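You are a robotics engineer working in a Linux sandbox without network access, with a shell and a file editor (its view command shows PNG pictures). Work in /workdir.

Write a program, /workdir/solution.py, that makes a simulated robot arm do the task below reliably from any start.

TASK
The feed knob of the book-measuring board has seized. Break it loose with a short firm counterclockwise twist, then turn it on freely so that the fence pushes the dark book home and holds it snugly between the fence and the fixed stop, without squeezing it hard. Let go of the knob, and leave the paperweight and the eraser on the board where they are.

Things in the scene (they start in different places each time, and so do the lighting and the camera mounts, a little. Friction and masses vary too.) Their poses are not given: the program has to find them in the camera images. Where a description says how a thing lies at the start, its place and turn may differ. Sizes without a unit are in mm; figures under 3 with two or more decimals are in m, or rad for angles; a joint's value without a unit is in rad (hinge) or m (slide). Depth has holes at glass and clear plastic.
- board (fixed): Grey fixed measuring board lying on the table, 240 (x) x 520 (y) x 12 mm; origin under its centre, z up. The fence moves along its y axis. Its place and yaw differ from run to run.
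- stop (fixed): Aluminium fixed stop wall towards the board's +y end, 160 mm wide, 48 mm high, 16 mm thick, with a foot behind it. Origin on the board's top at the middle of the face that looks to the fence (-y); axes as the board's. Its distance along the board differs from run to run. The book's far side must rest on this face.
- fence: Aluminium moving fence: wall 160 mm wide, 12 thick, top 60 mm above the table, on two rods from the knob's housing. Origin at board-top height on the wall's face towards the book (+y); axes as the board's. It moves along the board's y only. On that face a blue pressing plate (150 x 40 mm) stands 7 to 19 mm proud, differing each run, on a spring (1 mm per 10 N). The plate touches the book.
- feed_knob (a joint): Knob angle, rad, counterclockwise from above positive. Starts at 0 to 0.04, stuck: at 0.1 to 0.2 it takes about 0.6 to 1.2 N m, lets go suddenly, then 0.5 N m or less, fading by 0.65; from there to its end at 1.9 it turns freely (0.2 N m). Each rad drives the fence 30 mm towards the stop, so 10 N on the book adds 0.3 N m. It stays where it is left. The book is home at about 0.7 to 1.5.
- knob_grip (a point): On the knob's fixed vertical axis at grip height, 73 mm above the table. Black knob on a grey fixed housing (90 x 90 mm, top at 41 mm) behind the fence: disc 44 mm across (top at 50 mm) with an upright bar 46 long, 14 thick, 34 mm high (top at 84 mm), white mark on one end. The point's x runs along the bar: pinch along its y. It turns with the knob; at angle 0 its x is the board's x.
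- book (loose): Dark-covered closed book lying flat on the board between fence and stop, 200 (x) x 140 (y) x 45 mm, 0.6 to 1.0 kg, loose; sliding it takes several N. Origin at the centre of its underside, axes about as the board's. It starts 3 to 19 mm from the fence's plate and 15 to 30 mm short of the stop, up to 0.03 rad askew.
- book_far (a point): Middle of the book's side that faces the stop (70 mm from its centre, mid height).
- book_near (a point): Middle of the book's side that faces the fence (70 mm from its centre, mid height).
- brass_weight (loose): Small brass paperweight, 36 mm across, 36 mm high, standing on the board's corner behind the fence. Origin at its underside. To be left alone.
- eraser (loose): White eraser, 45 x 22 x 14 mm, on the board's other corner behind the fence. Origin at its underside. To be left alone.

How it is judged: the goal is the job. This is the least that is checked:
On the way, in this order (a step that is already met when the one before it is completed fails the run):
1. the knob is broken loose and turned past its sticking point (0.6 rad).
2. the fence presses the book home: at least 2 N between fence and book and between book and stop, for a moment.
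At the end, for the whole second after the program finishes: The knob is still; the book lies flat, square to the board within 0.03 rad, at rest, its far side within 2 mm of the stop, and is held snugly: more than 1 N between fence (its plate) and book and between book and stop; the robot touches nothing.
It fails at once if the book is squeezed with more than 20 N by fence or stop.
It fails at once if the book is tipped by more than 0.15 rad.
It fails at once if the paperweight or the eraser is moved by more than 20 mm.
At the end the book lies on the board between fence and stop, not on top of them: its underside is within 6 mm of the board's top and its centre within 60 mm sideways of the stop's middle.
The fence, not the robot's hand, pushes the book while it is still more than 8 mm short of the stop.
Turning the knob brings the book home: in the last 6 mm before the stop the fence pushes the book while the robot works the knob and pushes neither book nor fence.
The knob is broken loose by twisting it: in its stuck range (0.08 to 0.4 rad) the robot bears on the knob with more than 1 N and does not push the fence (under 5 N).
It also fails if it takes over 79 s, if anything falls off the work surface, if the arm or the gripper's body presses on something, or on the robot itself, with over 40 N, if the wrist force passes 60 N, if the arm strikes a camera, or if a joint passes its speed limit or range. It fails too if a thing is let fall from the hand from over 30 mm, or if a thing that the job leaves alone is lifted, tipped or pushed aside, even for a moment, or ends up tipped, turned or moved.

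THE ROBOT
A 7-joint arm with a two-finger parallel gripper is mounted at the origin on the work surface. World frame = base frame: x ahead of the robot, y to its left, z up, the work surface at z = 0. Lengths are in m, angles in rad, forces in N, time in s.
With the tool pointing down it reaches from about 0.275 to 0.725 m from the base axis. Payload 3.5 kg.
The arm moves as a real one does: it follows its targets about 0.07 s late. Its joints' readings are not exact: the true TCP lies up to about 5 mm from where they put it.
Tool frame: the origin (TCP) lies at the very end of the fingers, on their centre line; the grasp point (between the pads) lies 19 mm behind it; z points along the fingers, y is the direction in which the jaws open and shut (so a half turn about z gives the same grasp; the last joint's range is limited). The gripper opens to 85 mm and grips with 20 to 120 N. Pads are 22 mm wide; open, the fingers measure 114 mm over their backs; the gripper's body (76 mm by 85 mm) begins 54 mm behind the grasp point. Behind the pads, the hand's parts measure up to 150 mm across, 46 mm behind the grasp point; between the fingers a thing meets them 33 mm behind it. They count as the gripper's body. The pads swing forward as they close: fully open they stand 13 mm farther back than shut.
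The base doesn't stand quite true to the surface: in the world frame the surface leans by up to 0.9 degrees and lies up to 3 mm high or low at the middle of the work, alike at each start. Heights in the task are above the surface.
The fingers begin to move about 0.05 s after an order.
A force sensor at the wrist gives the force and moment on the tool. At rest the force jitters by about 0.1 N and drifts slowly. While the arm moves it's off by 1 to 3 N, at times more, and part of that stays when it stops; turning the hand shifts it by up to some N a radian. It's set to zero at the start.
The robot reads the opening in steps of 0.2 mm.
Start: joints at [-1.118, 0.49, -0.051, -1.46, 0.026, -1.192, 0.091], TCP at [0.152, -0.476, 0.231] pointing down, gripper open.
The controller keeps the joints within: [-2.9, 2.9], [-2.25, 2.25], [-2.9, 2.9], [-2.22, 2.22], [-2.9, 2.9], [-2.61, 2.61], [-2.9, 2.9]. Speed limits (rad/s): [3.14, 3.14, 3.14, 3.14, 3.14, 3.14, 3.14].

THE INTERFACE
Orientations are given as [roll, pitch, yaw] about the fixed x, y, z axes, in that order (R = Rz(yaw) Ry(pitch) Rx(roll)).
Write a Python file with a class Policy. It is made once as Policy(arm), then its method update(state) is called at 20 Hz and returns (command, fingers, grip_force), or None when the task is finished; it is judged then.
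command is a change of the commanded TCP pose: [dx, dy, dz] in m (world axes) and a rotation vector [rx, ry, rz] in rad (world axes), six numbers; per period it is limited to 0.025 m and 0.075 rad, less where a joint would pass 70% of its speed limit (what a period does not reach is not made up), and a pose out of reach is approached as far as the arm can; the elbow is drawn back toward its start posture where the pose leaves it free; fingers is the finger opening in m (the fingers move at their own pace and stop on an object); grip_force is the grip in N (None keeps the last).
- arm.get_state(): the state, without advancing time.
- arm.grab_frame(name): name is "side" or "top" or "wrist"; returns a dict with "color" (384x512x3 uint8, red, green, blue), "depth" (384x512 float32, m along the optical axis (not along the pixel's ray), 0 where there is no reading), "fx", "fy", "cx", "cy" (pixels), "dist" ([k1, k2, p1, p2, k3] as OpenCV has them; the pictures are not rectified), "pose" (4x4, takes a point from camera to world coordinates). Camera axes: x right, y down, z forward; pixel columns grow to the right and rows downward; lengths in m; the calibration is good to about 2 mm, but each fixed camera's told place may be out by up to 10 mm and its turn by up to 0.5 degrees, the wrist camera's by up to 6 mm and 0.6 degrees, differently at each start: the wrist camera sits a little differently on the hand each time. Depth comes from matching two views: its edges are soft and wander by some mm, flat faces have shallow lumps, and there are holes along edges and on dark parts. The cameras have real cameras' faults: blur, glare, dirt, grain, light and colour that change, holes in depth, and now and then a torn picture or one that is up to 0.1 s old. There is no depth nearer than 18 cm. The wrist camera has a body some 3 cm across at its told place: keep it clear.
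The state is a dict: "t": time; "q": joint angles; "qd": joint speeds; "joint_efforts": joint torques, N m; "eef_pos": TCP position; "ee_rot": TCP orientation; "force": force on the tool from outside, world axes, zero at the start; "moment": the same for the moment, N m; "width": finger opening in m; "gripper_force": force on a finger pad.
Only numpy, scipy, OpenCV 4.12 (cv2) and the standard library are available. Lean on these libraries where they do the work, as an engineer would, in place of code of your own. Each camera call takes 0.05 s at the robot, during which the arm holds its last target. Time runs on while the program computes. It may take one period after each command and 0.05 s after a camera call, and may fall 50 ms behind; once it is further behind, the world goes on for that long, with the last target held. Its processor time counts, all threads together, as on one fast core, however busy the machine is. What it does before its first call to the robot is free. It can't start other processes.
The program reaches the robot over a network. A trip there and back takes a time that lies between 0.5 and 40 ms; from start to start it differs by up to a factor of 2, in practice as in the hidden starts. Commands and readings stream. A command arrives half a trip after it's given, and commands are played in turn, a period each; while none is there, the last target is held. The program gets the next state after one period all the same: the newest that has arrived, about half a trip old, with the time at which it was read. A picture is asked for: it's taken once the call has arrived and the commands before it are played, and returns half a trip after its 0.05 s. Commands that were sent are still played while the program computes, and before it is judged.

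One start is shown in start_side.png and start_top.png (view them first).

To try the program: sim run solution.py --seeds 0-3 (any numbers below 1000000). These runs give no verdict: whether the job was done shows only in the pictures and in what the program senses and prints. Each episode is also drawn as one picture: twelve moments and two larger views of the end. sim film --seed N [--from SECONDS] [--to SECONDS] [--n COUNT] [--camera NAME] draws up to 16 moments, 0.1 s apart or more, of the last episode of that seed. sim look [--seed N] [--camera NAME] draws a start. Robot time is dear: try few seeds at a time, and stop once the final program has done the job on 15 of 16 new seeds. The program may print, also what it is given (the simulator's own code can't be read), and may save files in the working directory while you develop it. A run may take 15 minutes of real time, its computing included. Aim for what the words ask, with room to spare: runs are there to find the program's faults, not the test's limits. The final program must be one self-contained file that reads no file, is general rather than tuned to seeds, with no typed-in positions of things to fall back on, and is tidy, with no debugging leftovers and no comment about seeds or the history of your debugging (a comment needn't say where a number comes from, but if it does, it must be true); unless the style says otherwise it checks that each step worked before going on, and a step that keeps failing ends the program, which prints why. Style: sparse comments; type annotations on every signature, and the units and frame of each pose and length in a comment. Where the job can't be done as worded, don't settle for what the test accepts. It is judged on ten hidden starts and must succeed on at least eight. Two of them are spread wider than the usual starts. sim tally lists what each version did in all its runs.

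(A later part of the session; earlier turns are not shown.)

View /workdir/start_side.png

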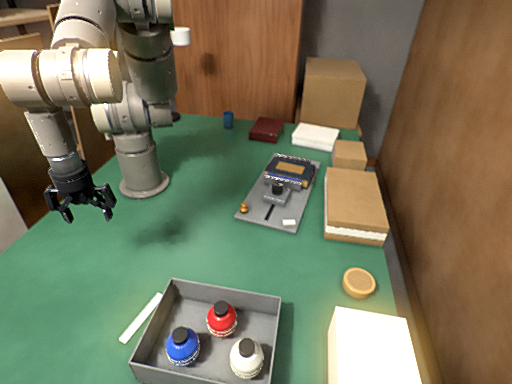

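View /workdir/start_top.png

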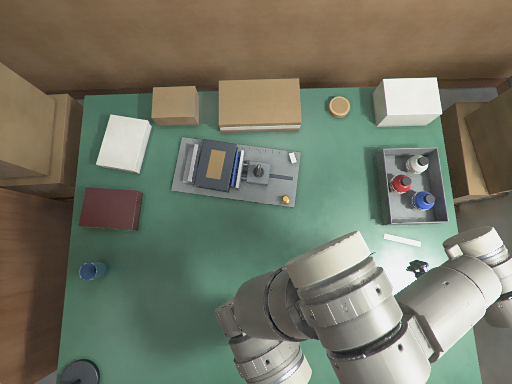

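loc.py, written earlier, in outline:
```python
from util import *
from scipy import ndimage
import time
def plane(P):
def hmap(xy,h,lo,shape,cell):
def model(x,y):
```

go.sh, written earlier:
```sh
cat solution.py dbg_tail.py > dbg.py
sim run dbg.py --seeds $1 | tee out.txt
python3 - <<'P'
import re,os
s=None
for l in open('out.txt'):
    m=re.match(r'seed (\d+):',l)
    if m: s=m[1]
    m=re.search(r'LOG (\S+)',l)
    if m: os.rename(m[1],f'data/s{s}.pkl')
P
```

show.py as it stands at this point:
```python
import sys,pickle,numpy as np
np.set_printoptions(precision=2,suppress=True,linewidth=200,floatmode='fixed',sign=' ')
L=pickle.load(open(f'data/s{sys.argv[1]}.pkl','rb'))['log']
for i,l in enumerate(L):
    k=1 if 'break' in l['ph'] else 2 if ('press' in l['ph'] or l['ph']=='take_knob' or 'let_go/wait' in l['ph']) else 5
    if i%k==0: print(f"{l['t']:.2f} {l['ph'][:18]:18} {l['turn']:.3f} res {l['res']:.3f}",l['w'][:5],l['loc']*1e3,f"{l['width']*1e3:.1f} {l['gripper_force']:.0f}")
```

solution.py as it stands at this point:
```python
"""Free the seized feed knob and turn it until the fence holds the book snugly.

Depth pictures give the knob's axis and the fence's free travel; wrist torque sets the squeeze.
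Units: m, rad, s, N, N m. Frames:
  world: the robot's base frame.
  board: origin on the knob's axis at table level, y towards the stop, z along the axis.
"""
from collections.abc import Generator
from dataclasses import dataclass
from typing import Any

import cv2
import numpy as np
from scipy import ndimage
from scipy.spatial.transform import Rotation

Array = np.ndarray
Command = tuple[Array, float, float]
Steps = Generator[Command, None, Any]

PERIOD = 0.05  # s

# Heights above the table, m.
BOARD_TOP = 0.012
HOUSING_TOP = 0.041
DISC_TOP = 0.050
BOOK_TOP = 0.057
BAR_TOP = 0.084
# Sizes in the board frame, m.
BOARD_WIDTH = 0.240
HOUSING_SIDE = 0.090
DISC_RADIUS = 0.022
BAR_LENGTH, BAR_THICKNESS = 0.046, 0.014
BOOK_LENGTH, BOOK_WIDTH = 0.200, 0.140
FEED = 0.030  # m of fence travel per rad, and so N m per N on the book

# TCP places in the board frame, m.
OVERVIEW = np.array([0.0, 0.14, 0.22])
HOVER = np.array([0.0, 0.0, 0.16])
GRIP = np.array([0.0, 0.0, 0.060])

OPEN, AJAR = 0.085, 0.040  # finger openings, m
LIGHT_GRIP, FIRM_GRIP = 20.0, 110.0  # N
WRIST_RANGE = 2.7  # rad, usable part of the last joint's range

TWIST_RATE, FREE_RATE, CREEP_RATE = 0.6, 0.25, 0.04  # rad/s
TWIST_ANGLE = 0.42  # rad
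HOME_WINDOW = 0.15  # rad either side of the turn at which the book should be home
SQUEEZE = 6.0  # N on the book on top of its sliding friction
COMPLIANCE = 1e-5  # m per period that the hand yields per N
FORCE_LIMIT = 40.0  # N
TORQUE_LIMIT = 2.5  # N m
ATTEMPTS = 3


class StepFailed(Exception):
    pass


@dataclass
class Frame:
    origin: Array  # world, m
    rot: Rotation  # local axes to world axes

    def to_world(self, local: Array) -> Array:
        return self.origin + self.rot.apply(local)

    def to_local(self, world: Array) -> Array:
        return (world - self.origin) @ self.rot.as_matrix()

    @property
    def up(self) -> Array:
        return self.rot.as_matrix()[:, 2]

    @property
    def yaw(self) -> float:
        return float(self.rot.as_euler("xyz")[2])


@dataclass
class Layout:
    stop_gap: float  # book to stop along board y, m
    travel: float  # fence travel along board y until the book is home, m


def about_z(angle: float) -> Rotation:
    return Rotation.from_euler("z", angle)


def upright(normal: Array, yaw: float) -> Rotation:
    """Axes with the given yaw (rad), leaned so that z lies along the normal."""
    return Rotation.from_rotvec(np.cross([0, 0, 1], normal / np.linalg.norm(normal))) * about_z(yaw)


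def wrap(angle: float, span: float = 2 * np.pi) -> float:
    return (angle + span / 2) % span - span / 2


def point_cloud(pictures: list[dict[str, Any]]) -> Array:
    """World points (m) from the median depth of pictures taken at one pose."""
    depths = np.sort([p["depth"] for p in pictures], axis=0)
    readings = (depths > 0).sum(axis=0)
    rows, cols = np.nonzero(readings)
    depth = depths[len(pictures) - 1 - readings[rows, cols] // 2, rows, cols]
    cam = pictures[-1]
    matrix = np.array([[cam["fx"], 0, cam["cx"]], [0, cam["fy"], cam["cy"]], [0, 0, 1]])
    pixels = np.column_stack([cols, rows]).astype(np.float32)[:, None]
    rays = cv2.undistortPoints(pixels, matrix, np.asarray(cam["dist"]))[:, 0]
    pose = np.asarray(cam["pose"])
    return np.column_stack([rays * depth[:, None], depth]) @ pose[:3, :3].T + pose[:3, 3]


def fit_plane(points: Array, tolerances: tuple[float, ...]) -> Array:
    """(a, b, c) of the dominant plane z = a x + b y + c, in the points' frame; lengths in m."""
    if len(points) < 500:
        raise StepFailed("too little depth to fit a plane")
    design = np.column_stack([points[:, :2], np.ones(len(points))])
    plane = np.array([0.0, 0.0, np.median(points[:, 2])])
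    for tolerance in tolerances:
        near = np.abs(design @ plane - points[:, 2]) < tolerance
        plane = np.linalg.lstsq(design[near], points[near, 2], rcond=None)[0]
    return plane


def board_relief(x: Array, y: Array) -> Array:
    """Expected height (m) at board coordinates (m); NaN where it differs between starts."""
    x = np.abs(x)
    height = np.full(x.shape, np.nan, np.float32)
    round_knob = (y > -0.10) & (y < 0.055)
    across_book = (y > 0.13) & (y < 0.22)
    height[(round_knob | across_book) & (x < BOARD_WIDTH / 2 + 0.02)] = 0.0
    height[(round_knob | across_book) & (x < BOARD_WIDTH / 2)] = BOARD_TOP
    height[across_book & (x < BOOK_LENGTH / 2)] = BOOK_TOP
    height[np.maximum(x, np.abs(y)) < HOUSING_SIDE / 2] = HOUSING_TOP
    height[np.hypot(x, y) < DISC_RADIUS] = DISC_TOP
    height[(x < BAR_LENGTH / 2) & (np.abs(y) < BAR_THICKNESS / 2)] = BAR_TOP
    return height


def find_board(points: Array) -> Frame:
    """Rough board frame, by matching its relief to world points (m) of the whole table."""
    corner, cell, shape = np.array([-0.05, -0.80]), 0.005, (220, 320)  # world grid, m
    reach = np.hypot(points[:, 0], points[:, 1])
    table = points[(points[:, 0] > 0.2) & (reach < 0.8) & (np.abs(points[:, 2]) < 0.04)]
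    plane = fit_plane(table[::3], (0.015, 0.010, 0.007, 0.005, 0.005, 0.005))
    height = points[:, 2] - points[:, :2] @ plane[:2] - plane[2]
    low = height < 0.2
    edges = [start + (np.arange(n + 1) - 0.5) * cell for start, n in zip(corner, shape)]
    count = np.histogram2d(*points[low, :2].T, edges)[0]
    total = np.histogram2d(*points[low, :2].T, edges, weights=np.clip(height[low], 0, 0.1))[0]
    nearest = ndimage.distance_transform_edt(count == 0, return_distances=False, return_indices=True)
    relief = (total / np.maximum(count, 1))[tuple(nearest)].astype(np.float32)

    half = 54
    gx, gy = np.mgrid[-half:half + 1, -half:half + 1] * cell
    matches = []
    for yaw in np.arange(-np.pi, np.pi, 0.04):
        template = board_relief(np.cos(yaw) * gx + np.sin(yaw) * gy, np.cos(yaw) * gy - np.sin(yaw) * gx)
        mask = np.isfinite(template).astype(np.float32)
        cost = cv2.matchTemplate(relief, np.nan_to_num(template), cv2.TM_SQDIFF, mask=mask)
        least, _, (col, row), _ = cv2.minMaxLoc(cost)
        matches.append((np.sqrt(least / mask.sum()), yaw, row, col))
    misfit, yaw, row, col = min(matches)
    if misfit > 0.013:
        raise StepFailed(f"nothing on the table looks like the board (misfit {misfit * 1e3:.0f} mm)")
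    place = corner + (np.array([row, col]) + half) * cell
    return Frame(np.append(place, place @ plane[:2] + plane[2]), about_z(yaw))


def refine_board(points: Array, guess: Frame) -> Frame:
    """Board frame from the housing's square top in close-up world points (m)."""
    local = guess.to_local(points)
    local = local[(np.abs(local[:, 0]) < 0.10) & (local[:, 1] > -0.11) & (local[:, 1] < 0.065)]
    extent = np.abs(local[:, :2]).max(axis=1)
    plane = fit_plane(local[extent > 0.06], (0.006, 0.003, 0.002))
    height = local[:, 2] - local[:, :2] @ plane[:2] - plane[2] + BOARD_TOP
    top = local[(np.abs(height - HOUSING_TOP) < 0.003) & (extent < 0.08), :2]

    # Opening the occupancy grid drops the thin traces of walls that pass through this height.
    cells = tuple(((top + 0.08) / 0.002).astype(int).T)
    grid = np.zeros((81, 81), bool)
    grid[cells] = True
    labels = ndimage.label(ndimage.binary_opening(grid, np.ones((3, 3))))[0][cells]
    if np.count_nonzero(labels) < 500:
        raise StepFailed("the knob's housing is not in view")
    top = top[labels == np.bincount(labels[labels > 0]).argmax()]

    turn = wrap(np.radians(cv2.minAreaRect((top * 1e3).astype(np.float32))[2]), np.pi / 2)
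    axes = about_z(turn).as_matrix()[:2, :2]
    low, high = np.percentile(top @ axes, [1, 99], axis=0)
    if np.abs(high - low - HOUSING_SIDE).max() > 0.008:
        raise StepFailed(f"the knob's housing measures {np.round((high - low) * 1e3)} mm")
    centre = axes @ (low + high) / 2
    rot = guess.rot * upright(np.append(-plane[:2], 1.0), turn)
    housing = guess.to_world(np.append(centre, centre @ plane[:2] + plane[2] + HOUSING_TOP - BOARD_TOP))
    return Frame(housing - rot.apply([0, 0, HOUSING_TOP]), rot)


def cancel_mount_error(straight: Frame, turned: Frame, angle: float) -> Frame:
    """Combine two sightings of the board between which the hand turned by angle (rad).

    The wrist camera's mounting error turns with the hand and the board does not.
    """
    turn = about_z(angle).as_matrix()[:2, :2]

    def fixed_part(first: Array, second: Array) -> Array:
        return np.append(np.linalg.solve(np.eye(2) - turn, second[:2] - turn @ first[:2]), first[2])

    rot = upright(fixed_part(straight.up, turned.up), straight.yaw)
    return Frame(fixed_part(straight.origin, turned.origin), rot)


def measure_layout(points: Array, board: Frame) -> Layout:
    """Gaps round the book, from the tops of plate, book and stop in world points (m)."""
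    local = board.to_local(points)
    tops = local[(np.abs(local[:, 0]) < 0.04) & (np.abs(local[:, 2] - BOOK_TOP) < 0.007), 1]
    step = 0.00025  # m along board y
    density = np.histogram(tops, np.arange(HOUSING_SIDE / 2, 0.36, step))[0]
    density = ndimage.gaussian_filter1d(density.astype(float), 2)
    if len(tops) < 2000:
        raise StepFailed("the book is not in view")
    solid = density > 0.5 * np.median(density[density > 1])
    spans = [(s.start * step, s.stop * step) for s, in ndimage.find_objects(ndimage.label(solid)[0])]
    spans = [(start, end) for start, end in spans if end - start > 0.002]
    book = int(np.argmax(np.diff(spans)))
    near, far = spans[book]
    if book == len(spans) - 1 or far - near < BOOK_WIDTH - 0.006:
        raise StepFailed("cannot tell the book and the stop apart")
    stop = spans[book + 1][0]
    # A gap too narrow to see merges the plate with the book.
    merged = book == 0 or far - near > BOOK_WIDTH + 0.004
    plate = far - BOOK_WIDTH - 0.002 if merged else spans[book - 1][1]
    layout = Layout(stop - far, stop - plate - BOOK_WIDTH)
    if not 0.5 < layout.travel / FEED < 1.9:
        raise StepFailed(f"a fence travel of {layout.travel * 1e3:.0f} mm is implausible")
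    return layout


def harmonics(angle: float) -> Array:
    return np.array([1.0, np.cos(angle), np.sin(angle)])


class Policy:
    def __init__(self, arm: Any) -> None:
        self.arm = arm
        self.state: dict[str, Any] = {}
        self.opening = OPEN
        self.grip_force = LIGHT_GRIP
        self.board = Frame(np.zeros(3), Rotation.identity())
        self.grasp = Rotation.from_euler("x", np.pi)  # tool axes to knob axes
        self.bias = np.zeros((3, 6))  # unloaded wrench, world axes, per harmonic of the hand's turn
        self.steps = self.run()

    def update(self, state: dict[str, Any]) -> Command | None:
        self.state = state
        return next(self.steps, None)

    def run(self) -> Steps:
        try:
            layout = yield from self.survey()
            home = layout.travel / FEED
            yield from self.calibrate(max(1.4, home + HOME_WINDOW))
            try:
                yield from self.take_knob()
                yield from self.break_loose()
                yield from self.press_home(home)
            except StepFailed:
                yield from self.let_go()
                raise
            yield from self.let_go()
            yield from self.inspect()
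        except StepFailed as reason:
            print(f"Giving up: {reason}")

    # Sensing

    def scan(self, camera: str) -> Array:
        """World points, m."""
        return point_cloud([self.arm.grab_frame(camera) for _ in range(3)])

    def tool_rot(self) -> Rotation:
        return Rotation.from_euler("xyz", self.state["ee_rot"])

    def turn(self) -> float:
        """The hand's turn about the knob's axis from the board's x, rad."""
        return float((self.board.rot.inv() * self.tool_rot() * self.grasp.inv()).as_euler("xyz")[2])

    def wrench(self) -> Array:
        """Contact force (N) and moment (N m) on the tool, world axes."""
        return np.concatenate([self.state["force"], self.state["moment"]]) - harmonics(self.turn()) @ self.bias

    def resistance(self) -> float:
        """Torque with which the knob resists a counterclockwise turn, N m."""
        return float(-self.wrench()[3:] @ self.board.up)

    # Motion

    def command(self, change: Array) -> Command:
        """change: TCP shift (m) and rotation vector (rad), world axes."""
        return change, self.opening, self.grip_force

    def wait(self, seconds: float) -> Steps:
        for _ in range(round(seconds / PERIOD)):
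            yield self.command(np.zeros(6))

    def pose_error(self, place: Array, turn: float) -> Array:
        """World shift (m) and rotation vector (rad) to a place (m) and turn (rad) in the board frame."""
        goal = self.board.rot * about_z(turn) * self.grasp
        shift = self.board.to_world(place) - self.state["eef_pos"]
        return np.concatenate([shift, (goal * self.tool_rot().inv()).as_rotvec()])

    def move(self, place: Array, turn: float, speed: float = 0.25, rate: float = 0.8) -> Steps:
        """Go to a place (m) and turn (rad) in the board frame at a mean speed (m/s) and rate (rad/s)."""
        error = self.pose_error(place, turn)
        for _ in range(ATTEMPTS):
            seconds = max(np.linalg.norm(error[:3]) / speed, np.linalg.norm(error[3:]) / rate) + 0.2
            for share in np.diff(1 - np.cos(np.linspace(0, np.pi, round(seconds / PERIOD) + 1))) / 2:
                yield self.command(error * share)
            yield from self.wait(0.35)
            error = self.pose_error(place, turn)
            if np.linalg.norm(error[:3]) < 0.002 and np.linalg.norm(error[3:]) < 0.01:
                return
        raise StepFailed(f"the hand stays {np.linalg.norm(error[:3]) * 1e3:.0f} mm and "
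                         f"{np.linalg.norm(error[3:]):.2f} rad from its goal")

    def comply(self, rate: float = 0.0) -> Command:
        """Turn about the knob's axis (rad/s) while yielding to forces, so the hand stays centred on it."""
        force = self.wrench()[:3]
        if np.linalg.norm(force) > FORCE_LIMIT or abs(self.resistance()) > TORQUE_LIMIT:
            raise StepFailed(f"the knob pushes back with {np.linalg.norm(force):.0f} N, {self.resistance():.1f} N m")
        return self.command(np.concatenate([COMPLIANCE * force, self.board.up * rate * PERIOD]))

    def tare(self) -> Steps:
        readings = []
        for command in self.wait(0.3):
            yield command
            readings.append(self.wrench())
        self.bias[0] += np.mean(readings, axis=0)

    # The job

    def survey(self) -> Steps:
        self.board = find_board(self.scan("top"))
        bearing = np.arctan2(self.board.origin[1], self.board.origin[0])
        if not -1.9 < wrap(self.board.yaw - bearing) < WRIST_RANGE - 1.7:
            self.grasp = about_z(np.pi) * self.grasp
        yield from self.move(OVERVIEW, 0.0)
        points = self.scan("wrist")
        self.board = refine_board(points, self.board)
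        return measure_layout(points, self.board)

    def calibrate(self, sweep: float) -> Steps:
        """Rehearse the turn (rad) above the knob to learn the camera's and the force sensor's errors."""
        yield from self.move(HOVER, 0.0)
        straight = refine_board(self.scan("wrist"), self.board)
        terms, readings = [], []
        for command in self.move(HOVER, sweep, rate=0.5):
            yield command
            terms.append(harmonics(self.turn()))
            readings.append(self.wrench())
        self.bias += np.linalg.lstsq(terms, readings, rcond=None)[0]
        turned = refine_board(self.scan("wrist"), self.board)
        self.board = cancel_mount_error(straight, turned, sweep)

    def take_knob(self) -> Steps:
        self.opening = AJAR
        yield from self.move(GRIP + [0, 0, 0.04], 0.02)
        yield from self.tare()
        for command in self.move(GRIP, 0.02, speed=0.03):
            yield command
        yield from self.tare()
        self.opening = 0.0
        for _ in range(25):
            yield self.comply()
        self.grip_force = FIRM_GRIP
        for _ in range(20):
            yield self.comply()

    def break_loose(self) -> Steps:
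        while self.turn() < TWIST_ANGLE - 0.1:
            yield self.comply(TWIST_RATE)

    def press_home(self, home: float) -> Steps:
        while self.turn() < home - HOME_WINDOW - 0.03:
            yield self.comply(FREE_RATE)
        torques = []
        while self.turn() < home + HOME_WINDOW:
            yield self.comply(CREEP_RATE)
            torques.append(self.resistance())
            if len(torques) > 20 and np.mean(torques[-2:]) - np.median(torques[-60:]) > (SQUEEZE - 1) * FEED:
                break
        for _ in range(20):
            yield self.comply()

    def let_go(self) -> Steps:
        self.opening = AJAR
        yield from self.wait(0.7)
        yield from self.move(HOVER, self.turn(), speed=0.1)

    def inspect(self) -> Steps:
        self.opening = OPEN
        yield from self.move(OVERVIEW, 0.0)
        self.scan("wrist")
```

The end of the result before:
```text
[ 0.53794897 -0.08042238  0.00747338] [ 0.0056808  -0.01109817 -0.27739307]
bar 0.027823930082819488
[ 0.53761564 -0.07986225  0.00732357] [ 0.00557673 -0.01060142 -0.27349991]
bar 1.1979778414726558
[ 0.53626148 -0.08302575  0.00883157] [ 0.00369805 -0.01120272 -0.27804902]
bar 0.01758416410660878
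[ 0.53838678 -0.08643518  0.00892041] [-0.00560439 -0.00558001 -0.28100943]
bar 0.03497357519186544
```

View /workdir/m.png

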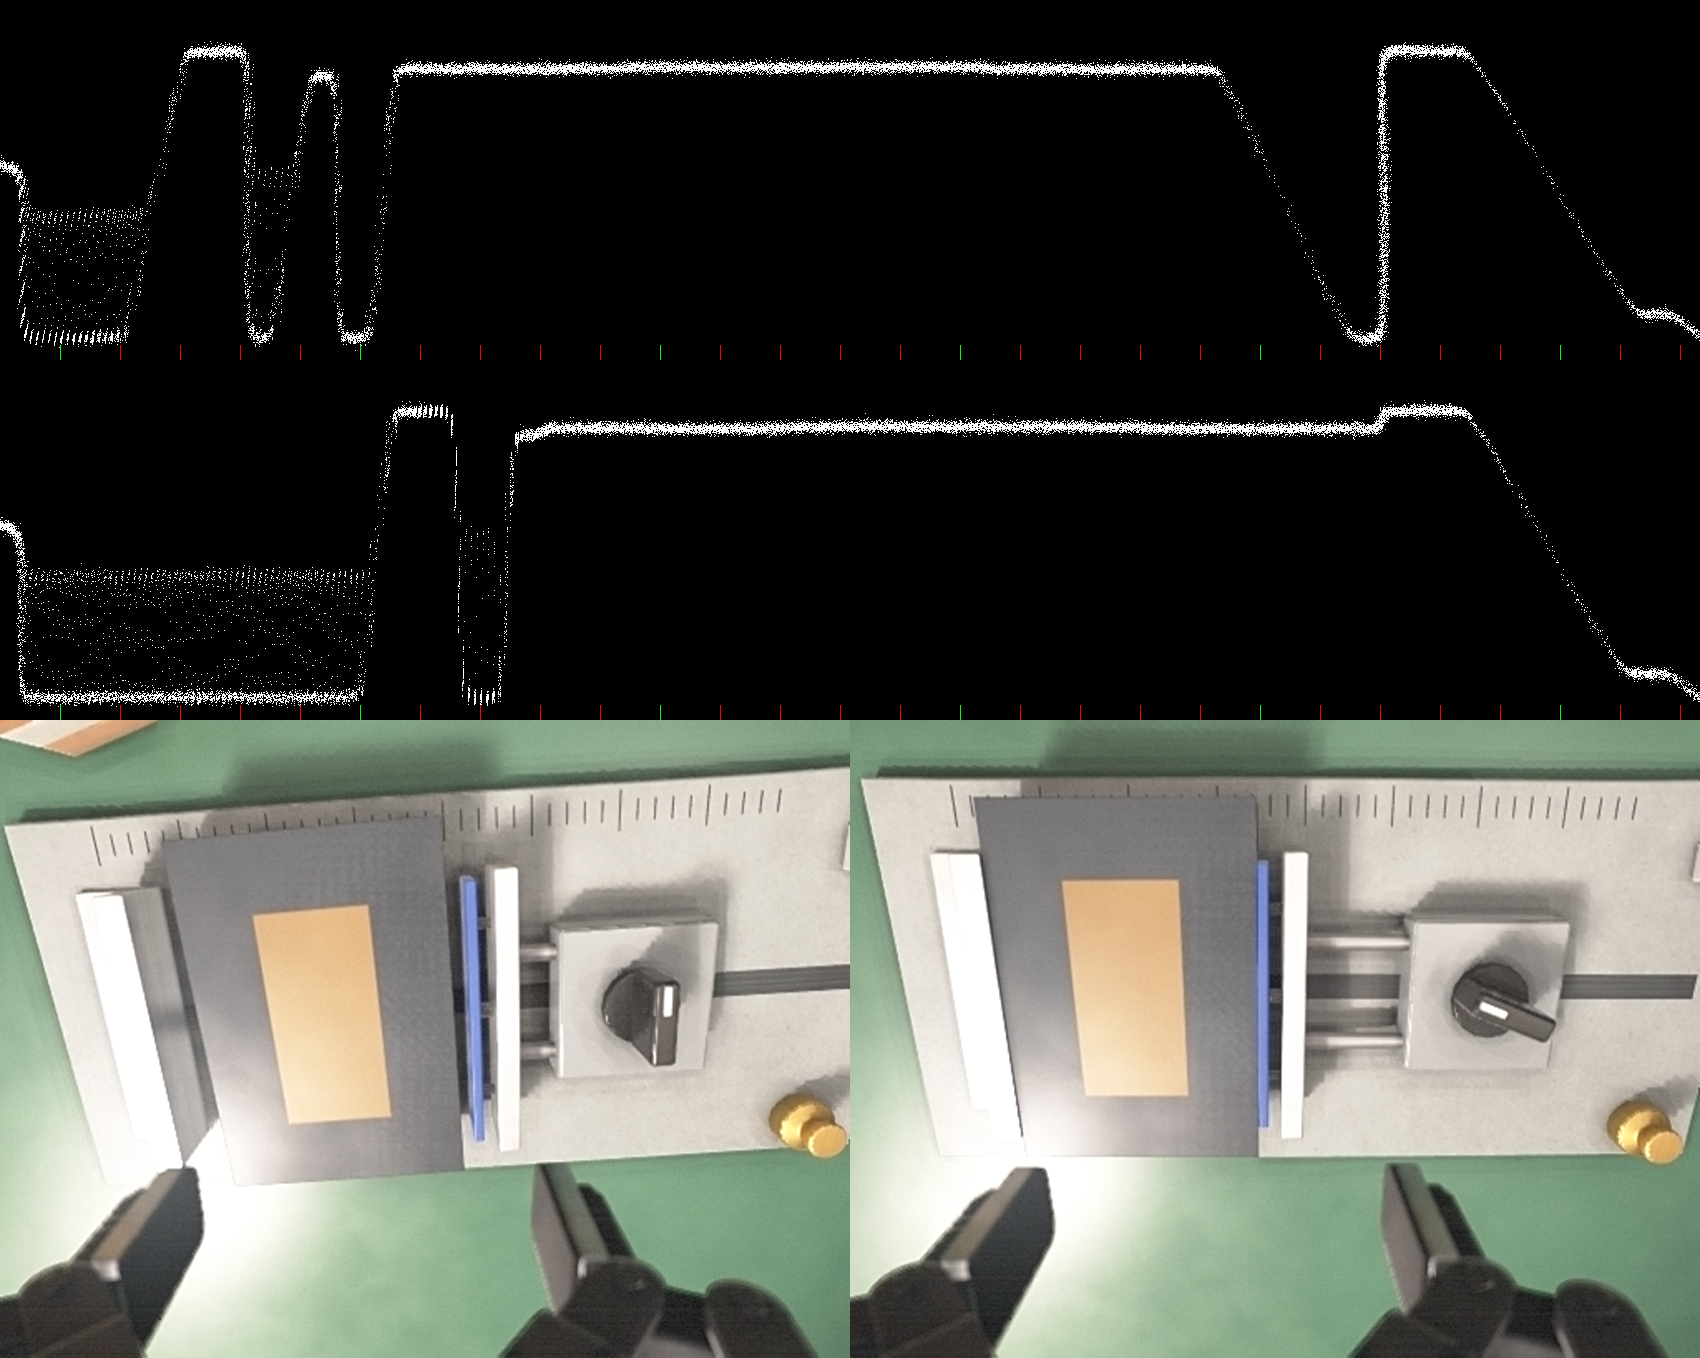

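```bash
cd /workdir; python3 - <<'E'
s=open('solution.py').read()
def between(a,b,new):
    global s
    i=s.index(a);j=s.index(b,i) if b else len(s);s=s[:i]+new+s[j:]
def rep(a,b):
    global s
    assert s.count(a)==1,a;s=s.replace(a,b)
rep("from collections.abc import Generator","from collections.abc import Callable, Generator")
rep("from scipy import ndimage\n","from scipy import ndimage, stats\n")
rep("GRIP = np.array([0.0, 0.0, 0.060])","ABOVE_BAR = np.array([0.0, 0.0, 0.10])\nGRIP = np.array([0.0, 0.0, 0.061])")
between("WRIST_RANGE =","\n\nclass StepFailed",'''MAX_WRIST_YAW = 2.75  # rad of hand yaw from the arm's bearing that the last joint allows

# Knob angles, rad.
LOOSE_ANGLE, FREE_ANGLE, LAST_ANGLE = 0.35, 0.65, 1.85
REHEARSAL_ANGLE = 1.5
CREEP_LEAD = 0.15  # creeping starts this far before the book should be home
WIND_UP = 0.025  # taken up by the grip and the plate's spring before the book slides

TWIST_RATE, FREE_RATE, CREEP_RATE = 0.6, 0.2, 0.035  # rad/s
FREE_TORQUE = 0.2  # N m
SQUEEZE = 4.5  # N above the book's sliding friction at which turning stops; lag adds a little
MAX_PUSH = 15.0  # N from the fence on the book
COMPLIANCE = 8e-6  # m per period that the hand yields per N
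BUMP_FORCE, FORCE_LIMIT = 10.0, 40.0  # N
TORQUE_LIMIT = 2.5  # N m
ATTEMPTS = 3
''')
between("class Layout:","\n\ndef about_z",'''class Layout:
    knob: float  # knob angle from board x, rad
    travel: float  # fence travel along board y until the book is home, m; 0 if no gap shows
''')
between("def measure_layout","def harmonics",'''def knob_angle(local: Array) -> float:
    """The bar's angle from board x (rad), from points in the board frame (m)."""
    on_bar = (np.abs(local[:, 2] - BAR_TOP) < 0.003) & (np.hypot(local[:, 0], local[:, 1]) < 0.03)
    if on_bar.sum() < 100:
        raise StepFailed("the knob's bar is not in view")
    along = np.linalg.eigh(np.cov(local[on_bar, :2].T))[1][:, 1]
    return float(wrap(np.arctan2(along[1], along[0]) - LAST_ANGLE / 2, np.pi) + LAST_ANGLE / 2)


def free_travel(local: Array) -> float:
    """Sum of the gaps on both sides of the book (m), from points in the board frame (m).

    The gap at the plate counts only if the plate is seen, so that doubt errs on the short side.
    """
    strip = local[(np.abs(local[:, 0]) < 0.035) & (local[:, 1] > HOUSING_SIDE / 2)]
    if len(strip) < 2000:
        raise StepFailed("the book is not in view")
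    edges = np.arange(HOUSING_SIDE / 2, 0.36, 0.0005)
    y = (edges[1:] + edges[:-1]) / 2
    profile = stats.binned_statistic(strip[:, 1], strip[:, 2], "median", edges)[0]
    seen = np.isfinite(profile)
    profile = np.interp(y, y[seen], profile[seen], right=0.0)
    profile -= np.median(profile[(y > 0.15) & (y < 0.22)])  # heights from the book's top

    tops = [s for s, in ndimage.find_objects(ndimage.label(profile > -0.004)[0]) if np.ptp(y[s]) > 0.0012]
    book = int(np.argmax([np.ptp(y[s]) for s in tops]))
    near, far = y[tops[book]][[0, -1]]
    if not BOOK_WIDTH - 0.008 < far - near < BOOK_WIDTH + 0.045:
        raise StepFailed(f"the book measures {(far - near) * 1e3:.0f} mm across")

    def level_before(edge: float) -> float:
        return float(np.median(profile[(y > edge - 0.005) & (y < edge - 0.001)]))

    # Stop and fence stand higher than the book, the plate a little lower.
    if book == len(tops) - 1:
        if level_before(far - 0.004) < 0.001:
            raise StepFailed("the stop is not in view")
        return 0.0
    stop = y[tops[book + 1]][0]
    plate = y[tops[book - 1]][-1]
    if book > 0 and far - near < BOOK_WIDTH + 0.004 and level_before(plate) < 0.001:
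        return float(stop - plate - BOOK_WIDTH)
    return float(stop - far)


def read_overview(points: Array, guess: Frame) -> tuple[Frame, Layout]:
    """Board frame and layout from world points (m) that span knob to stop."""
    board = refine_board(points, guess)
    local = board.to_local(points)
    return board, Layout(knob_angle(local), free_travel(local))


''')
between("    def run(self)","    def tool_rot",'''    def run(self) -> Steps:
        try:
            layout = yield from self.survey()
            yield from self.calibrate()
            for _ in range(ATTEMPTS):
                pressed = yield from self.work_knob(layout)
                _, layout = yield from self.overview()
                if layout.travel == 0:
                    if not pressed:
                        raise StepFailed("the book is at the stop, but its hold is not confirmed")
                    print("The book is home and held.")
                    return
                print(f"The fence has {layout.travel * 1e3:.0f} mm still to go.")
            raise StepFailed(f"the book is not home after {ATTEMPTS} attempts")
        except StepFailed as reason:
            print(f"Giving up: {reason}.")

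    # Sensing

    def look(self, camera: str, interpret: Callable[..., Any], *context: Frame) -> Steps:
        """Interpret the camera's world points (m), with fresh pictures if that fails."""
        for attempts_left in reversed(range(ATTEMPTS)):
            try:
                return interpret(point_cloud([self.arm.grab_frame(camera) for _ in range(3)]), *context)
            except StepFailed:
                if not attempts_left:
                    raise
            yield from self.wait(0.5)

''')
between("    def move(self","    def comply",'''    def move(self, place: Array, turn: float, speed: float = 0.25, rate: float = 0.8,
             tolerance: float = 0.002) -> Steps:
        """Go to a place (m) and turn (rad) in the board frame; mean speed m/s, rate rad/s, tolerance m."""
        error = self.pose_error(place, turn)
        for _ in range(ATTEMPTS):
            seconds = max(np.linalg.norm(error[:3]) / speed, np.linalg.norm(error[3:]) / rate) + 0.3
            for share in np.diff(1 - np.cos(np.linspace(0, np.pi, round(seconds / PERIOD) + 1))) / 2:
                yield self.command(error * share)
            yield from self.wait(0.45)
            error = self.pose_error(place, turn)
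            if np.linalg.norm(error[:3]) < tolerance and np.linalg.norm(error[3:]) < 0.02:
                return
        raise StepFailed(f"the hand stays {np.linalg.norm(error[:3]) * 1e3:.0f} mm and "
                         f"{np.linalg.norm(error[3:]):.2f} rad from its goal")

''')
between("    def tare(self)","    def tare(self)",'''    def twist(self, rate: float) -> Command:
        """Turn the held knob (rad/s). A bar that stayed behind would lever the jaws apart."""
        if not self.holds_bar():
            raise StepFailed("the knob slipped in the jaws")
        return self.comply(rate)

''')
rep("    # Motion\n",'''    def holds_bar(self) -> bool:
        return BAR_THICKNESS - 0.006 < self.state["width"] < BAR_THICKNESS + 0.002

    # Motion
''')
between("    def survey(self)",None,'''    def survey(self) -> Steps:
        self.board = yield from self.look("top", find_board)
        bearing = np.arctan2(self.board.origin[1], self.board.origin[0])
        if not -MAX_WRIST_YAW < wrap(self.board.yaw - bearing) < MAX_WRIST_YAW - LAST_ANGLE:
            self.grasp = about_z(np.pi) * self.grasp
        self.board, layout = yield from self.overview()
        return layout

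    def overview(self) -> Steps:
        self.opening = OPEN
        yield from self.move(OVERVIEW, 0.0, tolerance=0.03)
        return (yield from self.look("wrist", read_overview, self.board))

    def calibrate(self) -> Steps:
        """Rehearse the turn above the knob to learn the camera's and the force sensor's errors."""
        yield from self.move(HOVER, 0.0)
        straight = yield from self.look("wrist", refine_board, self.board)
        terms, readings = [], []
        for command in self.move(HOVER, REHEARSAL_ANGLE, rate=0.5):
            yield command
            terms.append(harmonics(self.turn()))
            readings.append(self.wrench())
        self.bias += np.linalg.lstsq(terms, readings, rcond=None)[0]
        turned = yield from self.look("wrist", refine_board, self.board)
        self.board = cancel_mount_error(straight, turned, REHEARSAL_ANGLE)
        if np.linalg.norm(self.board.origin - straight.origin) > 0.02:
            raise StepFailed("two sightings of the knob disagree")

    def work_knob(self, layout: Layout) -> Steps:
        """One go at the knob, ending clear of it. Returns whether the book was felt to be held."""
        pressed = False
        try:
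            yield from self.take_knob(layout.knob)
            yield from self.break_loose()
            yield from self.feed(layout.knob + layout.travel / FEED - CREEP_LEAD)
            yield from self.press_home(layout.knob + WIND_UP)
            pressed = True
        except StepFailed as reason:
            print(f"Letting go: {reason}.")
        yield from self.let_go()
        return pressed

    def take_knob(self, angle: float) -> Steps:
        """Pinch the bar, which stands at angle (rad) from board x."""
        self.opening, self.grip_force = AJAR, LIGHT_GRIP
        yield from self.move(ABOVE_BAR + [0, 0, 0.02], angle)
        yield from self.tare()
        for command in self.move(GRIP, angle, speed=0.035):
            if np.linalg.norm(self.wrench()[:3]) > BUMP_FORCE:
                raise StepFailed("the fingers met something on the way down to the knob")
            yield command
        yield from self.tare()
        self.opening = 0.0
        for force in (LIGHT_GRIP, FIRM_GRIP):
            self.grip_force = force
            for _ in self.wait(1.0):
                yield self.comply()
        if not self.holds_bar():
            raise StepFailed(f"the jaws closed to {self.state['width'] * 1e3:.0f} mm, not on the bar")

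    def break_loose(self) -> Steps:
        while self.turn() < LOOSE_ANGLE:
            yield self.twist(TWIST_RATE)

    def feed(self, angle: float) -> Steps:
        """Turn on freely to a knob angle (rad) short of home."""
        while self.turn() < angle:
            if self.pushes_too_hard():
                raise StepFailed("the fence jammed before the book could be home")
            yield self.twist(min(FREE_RATE, CREEP_RATE + 2.0 * (angle - self.turn())))

    def press_home(self, taut_angle: float) -> Steps:
        """Creep until the torque climbs above that of sliding, heeding it from taut_angle (rad) on."""
        torques, sliding = [], np.inf
        while not self.pushes_too_hard():
            if self.turn() > LAST_ANGLE:
                raise StepFailed("the knob reached its end without pressing the book")
            if self.turn() > taut_angle:
                torques.append(self.resistance())
            if len(torques) >= 8:
                sliding = np.convolve(torques[-60:], np.ones(8) / 8, "valid").min()
                if np.mean(torques[-2:]) - sliding > SQUEEZE * FEED:
                    break
            yield self.twist(CREEP_RATE)
        for _ in self.wait(0.8):
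            yield self.comply()
            torques.append(self.resistance())
        squeeze = (np.mean(torques[-8:]) - sliding) / FEED
        if squeeze < SQUEEZE - 1.5:
            raise StepFailed("no lasting squeeze on the book was felt")
        print(f"The book presses on the stop with about {squeeze:.1f} N.")

    def let_go(self) -> Steps:
        self.opening = AJAR
        yield from self.wait(0.7)
        if self.state["width"] < AJAR - 0.005:
            raise StepFailed("the jaws do not open")
        yield from self.move(HOVER, self.turn(), speed=0.1, tolerance=0.01)
''')
rep("ABOVE_BAR + [0, 0, 0.02]","ABOVE_BAR")
rep("ABOVE_BAR = np.array([0.0, 0.0, 0.10])","ABOVE_BAR = np.array([0.0, 0.0, 0.115])")
rep("    def holds_bar",'''    def pushes_too_hard(self) -> bool:
        return self.turn() > FREE_ANGLE and self.resistance() > FREE_TORQUE + MAX_PUSH * FEED

    def holds_bar''')
open('solution.py','w').write(s)
d=open('dbg_tail.py').read()
i=d.index('_ml=');j=d.index('class Policy')
d=d[:i]+'''_ml=read_overview;_lay=[]
def read_overview(p,g):
    b,r=_ml(p,g);_lay.append((r,b.origin,b.rot.as_matrix()));return b,r
'''+d[j:]
open('dbg_tail.py','w').write(d)
E
cat > off.py <<'E'
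from solution import *
import pickle,glob,time
for p in sorted(glob.glob('data/p1*')):
    d=pickle.load(open(p,'rb'));g=find_board(point_cloud([d['top']]));b,l=read_overview(point_cloud(d['w'][0][0]),g);print(g.origin,g.yaw,b.origin,b.yaw,l)
d=pickle.load(open('data/s0.pkl','rb'));F=[f for n,f in d['frames']]
for fs in (F[:1],F[1:2],F[2:3],F[:3]):
    g=find_board(point_cloud(fs));print(g.origin,g.yaw)
for fs in (F[3:6],F[-3:]):
    b,l=read_overview(point_cloud(fs),g);print(b.origin,b.yaw,l)
import loc;print(loc.locate(F[0]))
E
python3 off.py
```

```text
[ 0.565      -0.025       0.00394861] -0.06159265358979038 [ 0.5705667  -0.02273465  0.00970575] -0.07261026182279512 Layout(knob=0.02437779479486779, travel=0.03250000000000014)
[ 0.475      -0.14        0.00390515] -0.26159265358979056 [ 0.4844159  -0.1395786   0.00488562] -0.27460822233190174 Layout(knob=0.018970655510937684, travel=0.03950000000000009)
[ 0.545      -0.08        0.00543617] -0.34159265358979063
[ 0.54       -0.085       0.00550026] -0.34159265358979063
[ 0.54       -0.085       0.00570359] -0.34159265358979063
[ 0.54       -0.085       0.00528917] -0.34159265358979063
[ 0.53790034 -0.08044383  0.0074784 ] -0.27732913029499584 Layout(knob=0.027759922548431293, travel=0.03650000000000009)
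[ 0.53760233 -0.07983014  0.00732223] -0.27327143875053794 Layout(knob=1.197749414198385, travel=0.0)
(array([ 0.00655938, -0.34159265,  0.545     , -0.085     ]), array([ 0.00288631, -0.00590575,  0.00309812]), np.float64(0.015607292763888836))
```

```bash
cd /workdir; python3 - <<'E'
s=open('solution.py').read()
s=s.replace("return float(stop - plate - BOOK_WIDTH)","return float(stop - plate - BOOK_WIDTH - 2 * EDGE_LOSS)")
s=s.replace("FEED = 0.030","EDGE_LOSS = 0.0008  # taken off each edge by soft depth\nFEED = 0.030")
open('solution.py','w').write(s)
E
cat > summ.py <<'E'
import sys,pickle
from solution import *
ims=[];pl=[]
def fence(p,o,R):
    P=(p-o)@R;m=(abs(P[:,0])<.06)&(P[:,1]>.05)&(P[:,1]<.15);bt=np.median(P[(abs(P[:,0])<.05)&(abs(P[:,1]-.18)<.02),2])
    t=P[m&(P[:,2]>bt+.0018)&(P[:,2]<bt+.006),1];return np.median(t)
for s in sys.argv[1:]:
    d=pickle.load(open(f'data/s{s}.pkl','rb'));L=d['log'];F=[f for n,f in d['frames']]
    ph=lambda k:[l for l in L if k in l['ph']]
    P=ph('press_home');T=ph('break')+ph('feed')+P
    ims.append(F[-1]['color'][:280,:,::-1].copy());cv2.putText(ims[-1],s,(5,270),0,.7,(0,0,255),2)
    im=np.full((280,512,3),255,np.uint8)
    for v in np.arange(0,1.4,.2): cv2.line(im,(0,int(275-v*200)),(512,int(275-v*200)),(210,210,210))
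    if T: cv2.polylines(im,[np.array([[l['turn']*300,275-l['res']*200] for l in T],np.int32)],False,(0,0,0))
    pl.append(im)
    if not P: print(s,'no press');continue
    r=np.array([l['res'] for l in P]);a=np.array([l['turn'] for l in P]);base=np.median(r[(a<a[-1]-.03)&(a>a[-1]-.07)]);fin=r[-8:].mean()
    l0,l1=d['lay'][0],d['lay'][-1];home=l0[0]['knob']+l0[0]['travel']/FEED;c=a[-1]-(fin-base)/7.6
    adv=fence(point_cloud(F[-3:]),*l1[1:])-fence(point_cloud(F[3:6]),*l0[1:])
    print(f"{s:>4} t {L[-1]['t']:.0f} knob0 {l0[0]['knob']:.3f} pred {home:.3f} contact {c:.3f} ({c-home:+.3f}) peak {max(l['res'] for l in T):.2f} slide {base:.3f} stopN {(fin-base)/FEED:.1f} fenceN {(r.max()-.2)/FEED:.1f} bar-hand {l1[0]['knob']-a[-1]:+.3f} adv-exp {1e3*(adv-(a[-1]-.01-l0[0]['knob'])*FEED):+.1f} left {l1[0]['travel']} Fmax {max(np.linalg.norm(l['w'][:3]) for l in ph('work_knob')):.1f} w {1e3*min(l['width'] for l in T):.1f}-{1e3*max(l['width'] for l in T):.1f} q7 {min(l['q'][6] for l in L):.2f} frames {len(F)}")
t=[np.hstack(x) for x in zip(ims,pl)]
if len(t)%2: t.append(t[0]*0)
cv2.imwrite('m.png',np.vstack([np.hstack(t[i:i+2]) for i in range(0,len(t),2)]))
E
bash go.sh 1-4; python3 summ.py 1 2 3 4
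```

View /workdir/m.png

```text
seed 1: ran (31.42 s, 0.56 s of it while the program computed)
  peaks (forces smoothed over 0.04 s; joint_speed as a share of its limit): {'wrist_N': 13.04, 'joint_speed': 0.37}
  printed:
    The book presses on the stop with about 5.0 N.
    The book is home and held.
    LOG /workdir/data/r_1799215247.74414.pkl board [ 0.584  -0.1237  0.0077] [-0.0109 -0.0096  0.2816]
seed 2: ran (32.81 s, 0.56 s of it while the program computed)
  peaks (forces smoothed over 0.04 s; joint_speed as a share of its limit): {'wrist_N': 13.07, 'joint_speed': 0.38}
  printed:
    The book presses on the stop with about 5.2 N.
    The book is home and held.
    LOG /workdir/data/r_1799215248.83475.pkl board [ 0.5483 -0.0122  0.0047] [-0.0039 -0.0131 -0.2338]
seed 3: ran (32.15 s, 0.54 s of it while the program computed)
  peaks (forces smoothed over 0.04 s; joint_speed as a share of its limit): {'wrist_N': 12.94, 'joint_speed': 0.37}
  printed:
    The book presses on the stop with about 5.4 N.
    The book is home and held.
    LOG /workdir/data/r_1799215248.45159.pkl board [ 0.5298 -0.2144  0.0091] [-0.0101 -0.0112  0.0527]
seed 4: ran (32.86 s, 0.59 s of it while the program computed)
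  peaks (forces smoothed over 0.04 s; joint_speed as a share of its limit): {'wrist_N': 13.34, 'joint_speed': 0.38}
  printed:
    The book presses on the stop with about 5.5 N.
    The book is home and held.
    LOG /workdir/data/r_1799215248.99634.pkl board [ 0.5016  0.0193 -0.0009] [-0.0036 -0.0127 -0.2338]
seed 1 drawn, picture: /workdir/pics/film_11_1.png
seed 2 drawn, picture: /workdir/pics/film_11_2.png
seed 3 drawn, picture: /workdir/pics/film_11_3.png
seed 4 drawn, picture: /workdir/pics/film_11_4.png
4 run
   1 t 30 knob0 0.044 pred 0.891 contact 0.898 (+0.007) peak 0.81 slide 0.300 stopN 5.0 fenceN 9.0 bar-hand -0.003 adv-exp -0.1 left 0.0 Fmax 21.8 w 11.7-11.7 q7 -1.76 frames 15
   2 t 31 knob0 -0.002 pred 1.078 contact 1.075 (-0.003) peak 0.76 slide 0.312 stopN 5.0 fenceN 9.1 bar-hand -0.019 adv-exp -0.5 left 0.0 Fmax 22.0 w 11.7-11.7 q7 -1.10 frames 15
   3 t 31 knob0 0.021 pred 1.184 contact 1.165 (-0.019) peak 0.85 slide 0.296 stopN 5.4 fenceN 8.9 bar-hand -0.007 adv-exp -1.0 left 0.0 Fmax 18.7 w 11.5-11.5 q7 -1.74 frames 15
   4 t 31 knob0 0.025 pred 1.255 contact 1.213 (-0.041) peak 0.77 slide 0.294 stopN 5.4 fenceN 8.7 bar-hand +0.005 adv-exp -0.2 left 0.0 Fmax 21.7 w 12.2-12.2 q7 -1.05 frames 15
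```

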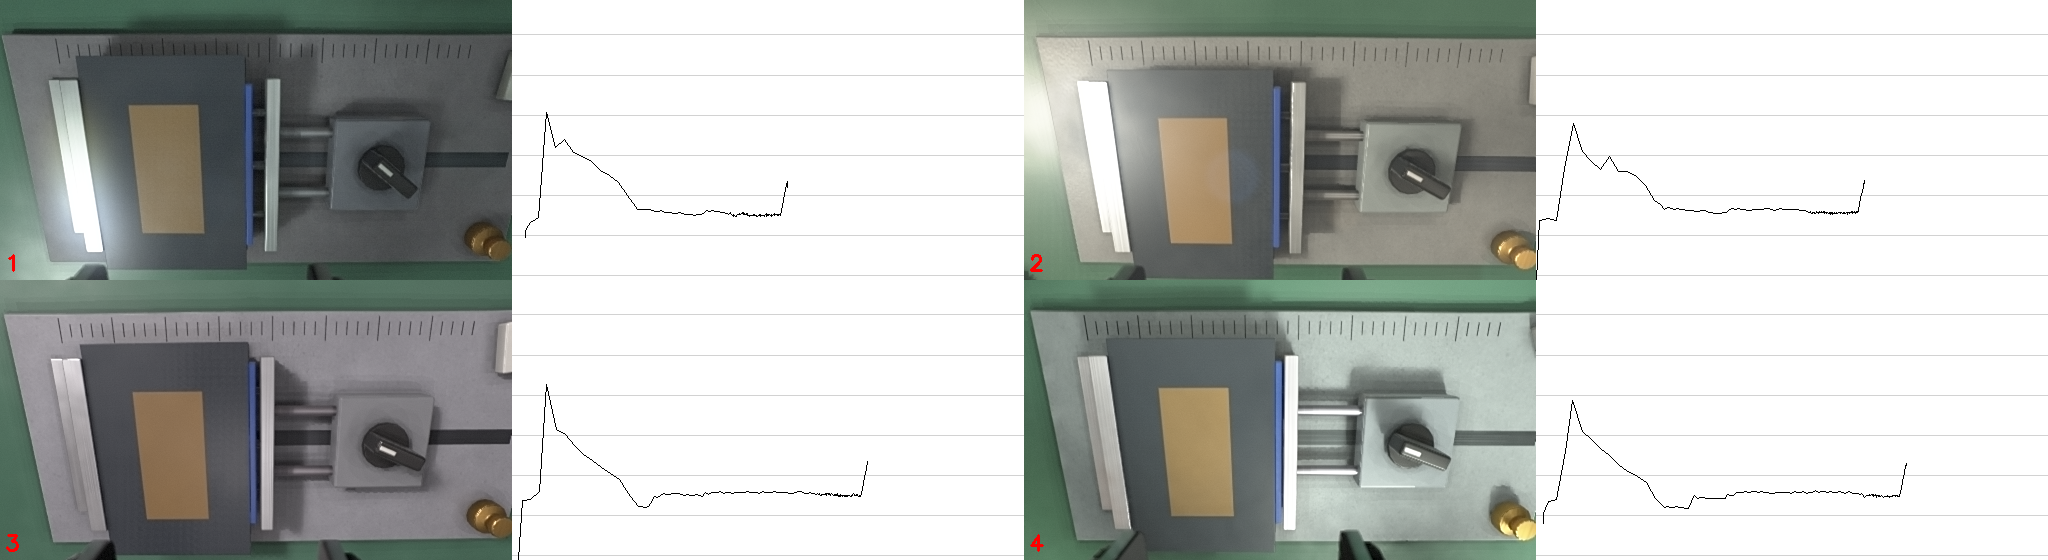

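```bash
cd /workdir; python3 - <<'E'
import pickle,numpy as np
np.set_printoptions(precision=1,suppress=True)
for s in (1,2,3,4):
    L=pickle.load(open(f'data/s{s}.pkl','rb'))['log']
    for l in L:
        if 'work' in l['ph'] and np.linalg.norm(l['w'][:3])>7: print(s,round(l['t'],2),l['ph'],l['w'][:3],round(l['width']*1e3,1),round(l['gripper_force']),round(l['res'],2))
    print(' release',[(round(l['res'],2),round(l['turn'],3)) for l in L if 'let_go/wait' in l['ph']][:6])
E
cat solution.py > t1.py; cat >> t1.py <<'E'

_B=Policy
class Policy(_B):
    n=0
    def feed(self,angle):
        self.n+=1
        if self.n==1:
            yield from super().feed(angle)
            raise StepFailed("injected fault")
        yield from super().feed(angle)
    def run(self):
        yield from super().run()
        _,lay=yield from self.overview()
        a=self.last-0.010
        print('regrip at',a,'seen',lay.knob)
        yield from self.take_knob(a)
        for i in range(40):
            print(f"{self.turn()-self.last:+.4f} {self.resistance():.3f}")
            if self.resistance()>.56: break
            yield self.twist(.03)
        yield from self.let_go()
    def press_home(self,a):
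        yield from super().press_home(a)
        self.last=self.turn();print('held',self.resistance())
E
sim run t1.py --seeds 5
sed 's/^MAX_WRIST_YAW = 2.75/MAX_WRIST_YAW = 1.9/' solution.py > t2.py; cat dbg_tail.py >> t2.py; sim run t2.py --seeds 9; mv data/r_*.pkl data/s9.pkl; python3 summ.py 9; python3 -c "
import pickle,numpy as np
q=np.array([l['q'] for l in pickle.load(open('data/s9.pkl','rb'))['log']]);print(q.min(0).round(2),q.max(0).round(2))"
```

```text
1 16.22 work_knob/take_knob [ 0.6  3.8 21.4] 11.7 116 0.21
1 19.77 work_knob/feed [ 3.6 -0.7 -8.5] 11.7 111 0.29
1 19.82 work_knob/press_home [  3.8  -0.9 -11.3] 11.7 111 0.3
1 19.87 work_knob/press_home [ 2.4 -0.4 -9.7] 11.7 111 0.29
 release [(0.43, 0.917), (0.44, 0.917), (-0.02, 0.921), (-0.0, 0.921), (0.0, 0.921), (-0.0, 0.921)]
2 16.72 work_knob/take_knob [ 0.8  3.2 21.8] 11.9 116 -0.18
2 21.17 work_knob/feed [  4.1  -0.5 -10.1] 11.7 111 0.31
2 21.22 work_knob/feed [  3.    0.2 -10.3] 11.7 111 0.31
2 21.27 work_knob/feed [ 1.3  0.1 -7.5] 11.7 111 0.31
 release [(0.46, 1.095), (0.46, 1.095), (0.01, 1.098), (0.01, 1.099), (0.01, 1.099), (0.0, 1.099)]
3 15.8 work_knob/take_knob [ 1.7  3.9 18.2] 11.5 115 -0.15
3 20.75 work_knob/feed [ 3.8 -1.3 -9. ] 11.5 111 0.3
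3 20.8 work_knob/feed [  3.9  -1.1 -11.3] 11.5 111 0.3
3 20.85 work_knob/feed [ 2.4 -0.3 -9. ] 11.5 111 0.3
 release [(0.44, 1.186), (0.45, 1.186), (-0.01, 1.19), (0.0, 1.19), (-0.0, 1.19), (-0.0, 1.19)]
4 16.75 work_knob/take_knob [ 1.2  4.5 21.2] 12.2 116 0.19
4 22.0 work_knob/feed [  4.9   0.  -11.4] 12.2 111 0.29
4 22.05 work_knob/feed [  4.4   0.3 -12.1] 12.2 111 0.29
4 22.1 work_knob/feed [ 2.4  0.3 -9.3] 12.2 111 0.3
 release [(0.45, 1.235), (0.45, 1.235), (-0.0, 1.239), (0.0, 1.239), (0.01, 1.238), (0.0, 1.238)]
seed 5: stopped at 44.18 s: the program stopped with an error, or used up its computing time (44.18 s, 0.64 s of it while the program computed)
  peaks (forces smoothed over 0.04 s; joint_speed as a share of its limit): {'wrist_N': 14.25, 'joint_speed': 0.38}
  printed:
    Traceback (most recent call last):
      File "/workdir/t1.py", line 290, in update
        return next(self.steps, None)
      File "/workdir/t1.py", line 506, in run
        a=self.last-0.010
          ^^^^^^^^^
    AttributeError: 'Policy' object has no attribute 'last'
    Letting go: injected fault.
    The fence has 3 mm still to go.
    Letting go: no lasting squeeze on the book was felt.
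    Giving up: the book is at the stop, but its hold is not confirmed.
seed 5 drawn, picture: /workdir/pics/film_12_5.png
1 run
seed 9: ran (32.32 s, 0.66 s of it while the program computed)
  peaks (forces smoothed over 0.04 s; joint_speed as a share of its limit): {'wrist_N': 13.29, 'joint_speed': 0.58}
  printed:
    The book presses on the stop with about 5.4 N.
    The book is home and held.
    LOG /workdir/data/r_1799215877.62933.pkl board [ 0.5106 -0.2057  0.0073] [-0.0113 -0.0103  0.1765]
seed 9 drawn, picture: /workdir/pics/film_13_9.png
1 run
   9 t 31 knob0 0.037 pred 1.050 contact 1.059 (+0.009) peak 0.77 slide 0.316 stopN 5.3 fenceN 9.5 bar-hand -0.006 adv-exp -0.4 left 0.0 Fmax 22.9 w 11.7-11.7 q7 0.09 frames 15
[-1.12  0.39 -0.32 -1.65 -0.09 -1.22  0.09] [ 0.16  0.8   0.13 -1.31  0.2  -0.84  2.87]
```

```bash
cd /workdir; python3 - <<'E'
s=open('solution.py').read()
def rep(a,b):
    global s
    assert s.count(a)==1,a;s=s.replace(a,b)
rep("WIND_UP = 0.025  # taken up by the grip and the plate's spring before the book slides\n","")
rep("SQUEEZE = 4.5","LEAST_FRICTION = 3.0  # N allowed for sliding the book, even if less is felt\nSQUEEZE = 4.5")
rep("self.press_home(layout.knob + WIND_UP)","self.press_home()")
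rep('''    def press_home(self, taut_angle: float) -> Steps:
        """Creep until the torque climbs above that of sliding, heeding it from taut_angle (rad) on."""
        torques, sliding = [], np.inf
''','''    def press_home(self) -> Steps:
        """Creep until the torque climbs above that of sliding the book, and check that it stays up."""
        torques = []
        sliding = least_sliding = FREE_TORQUE + LEAST_FRICTION * FEED
''')
rep('''            if self.turn() > taut_angle:
                torques.append(self.resistance())
''','''            torques.append(self.resistance())
''')
rep('sliding = np.convolve(torques[-60:], np.ones(8) / 8, "valid").min()','sliding = max(least_sliding, np.convolve(torques[-60:], np.ones(8) / 8, "valid").min())')
rep('''                if layout.travel == 0:
                    if not pressed:
                        raise StepFailed("the book is at the stop, but its hold is not confirmed")
''','''                if pressed and layout.travel == 0:
''')
rep('print(f"The fence has {layout.travel * 1e3:.0f} mm still to go.")','print(f"The book is not held yet; {layout.travel * 1e3:.0f} mm of gap shows.")')
rep("the book is not home after","the book is not held after")
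rep('''        for force in (LIGHT_GRIP, FIRM_GRIP):
            self.grip_force = force
            for _ in self.wait(1.0):
                yield self.comply()
''','''        for elapsed in np.arange(0.0, 2.6, PERIOD):
            self.grip_force = float(np.interp(elapsed, [0.9, 2.0], [LIGHT_GRIP, FIRM_GRIP]))
            yield self.comply()
''')
open('solution.py','w').write(s)
t=open('t1.py').read();t=t[t.index('\n_B=Policy'):].replace('press_home(self,a)','press_home(self)').replace('press_home(a)','press_home()')
open('t1.py','w').write(s+t+open('dbg_tail.py').read())
E
sim run t1.py --seeds 5; mv data/r_*.pkl data/s5.pkl; python3 - <<'E'
import pickle,numpy as np
L=pickle.load(open('/workdir/data/s5.pkl','rb'))['log']
print([(round(l['turn'],3),round(l['res'],2)) for l in L if 'feed' in l['ph']][-3:])
print([(round(l['turn'],3),round(l['res'],2)) for l in L if 'press_home' in l['ph']][::2])
print(max(np.linalg.norm(l['w'][:3]) for l in L if 'take_knob' in l['ph']))
E
```

```text
seed 5: ran (71.32 s, 0.69 s of it while the program computed)
  peaks (forces smoothed over 0.04 s; joint_speed as a share of its limit): {'wrist_N': 11.64, 'joint_speed': 0.38}
  printed:
    Letting go: injected fault.
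    The book is not held yet; 2 mm of gap shows.
    Letting go: no lasting squeeze on the book was felt.
    The book is not held yet; 0 mm of gap shows.
    The book presses on the stop with about 6.1 N.
    held 0.4278856713843087
    The book is home and held.
    regrip at 1.0195646124371394 seen 0.9963077052569982
    -0.0103 -0.004
    -0.0103 0.008
    -0.0098 0.077
    -0.0089 0.150
    -0.0079 0.217
    -0.0068 0.295
    -0.0057 0.370
    -0.0042 0.411
    -0.0025 0.421
    -0.0009 0.435
    +0.0007 0.442
    +0.0023 0.457
    +0.0038 0.467
    +0.0054 0.481
    +0.0070 0.489
    +0.0086 0.499
    +0.0104 0.516
    +0.0123 0.529
    +0.0139 0.536
    +0.0155 0.551
    +0.0171 0.562
    LOG /workdir/data/r_1799216208.74052.pkl board [0.5321 0.0663 0.0011] [-0.0043 -0.0123 -0.1288]
seed 5 drawn, picture: /workdir/pics/film_14_5.png
1 run
[(0.841, 0.3), (0.843, 0.3), (0.845, 0.3)]
[(0.849, -0.15), (0.849, -0.06), (0.851, 0.09), (0.854, 0.25), (0.858, 0.29), (0.862, 0.27), (0.866, 0.27), (0.87, 0.28), (0.874, 0.28), (0.878, 0.28), (0.881, 0.28), (0.885, 0.27), (0.888, 0.28), (0.892, 0.28), (0.895, 0.28), (0.899, 0.28), (0.903, 0.28), (0.906, 0.28), (0.91, 0.28), (0.913, 0.28), (0.917, 0.28), (0.92, 0.28), (0.924, 0.29), (0.927, 0.28), (0.931, 0.28), (0.934, 0.28), (0.938, 0.29), (0.941, 0.29), (0.945, 0.29), (0.948, 0.3), (0.952, 0.29), (0.955, 0.29), (0.959, 0.29), (0.962, 0.28), (0.966, 0.28), (0.969, 0.28), (0.973, 0.28), (0.976, 0.28), (0.98, 0.28), (0.983, 0.28), (0.986, 0.29), (0.99, 0.28), (0.993, 0.29), (0.997, 0.28), (1.001, 0.28), (1.004, 0.28), (1.007, 0.29), (1.011, 0.31), (1.014, 0.33), (1.018, 0.35), (1.021, 0.38), (1.025, 0.41), (1.028, 0.43), (1.03, 0.45), (1.031, 0.45), (1.032, 0.46), (1.032, 0.39), (1.032, 0.37), (1.031, 0.36), (1.031, 0.33), (0.993, -0.16), (0.994, -0.07), (0.996, 0.06), (0.999, 0.24), (1.002, 0.29), (1.006, 0.31), (1.01, 0.34), (1.014, 0.37), (1.018, 0.4), (1.022, 0.42), (1.025, 0.45), (1.027, 0.46), (1.028, 0.47), (1.028, 0.47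), (1.028, 0.47), (1.029, 0.48), (1.029, 0.48), (1.03, 0.48)]
21.452161541551792
```

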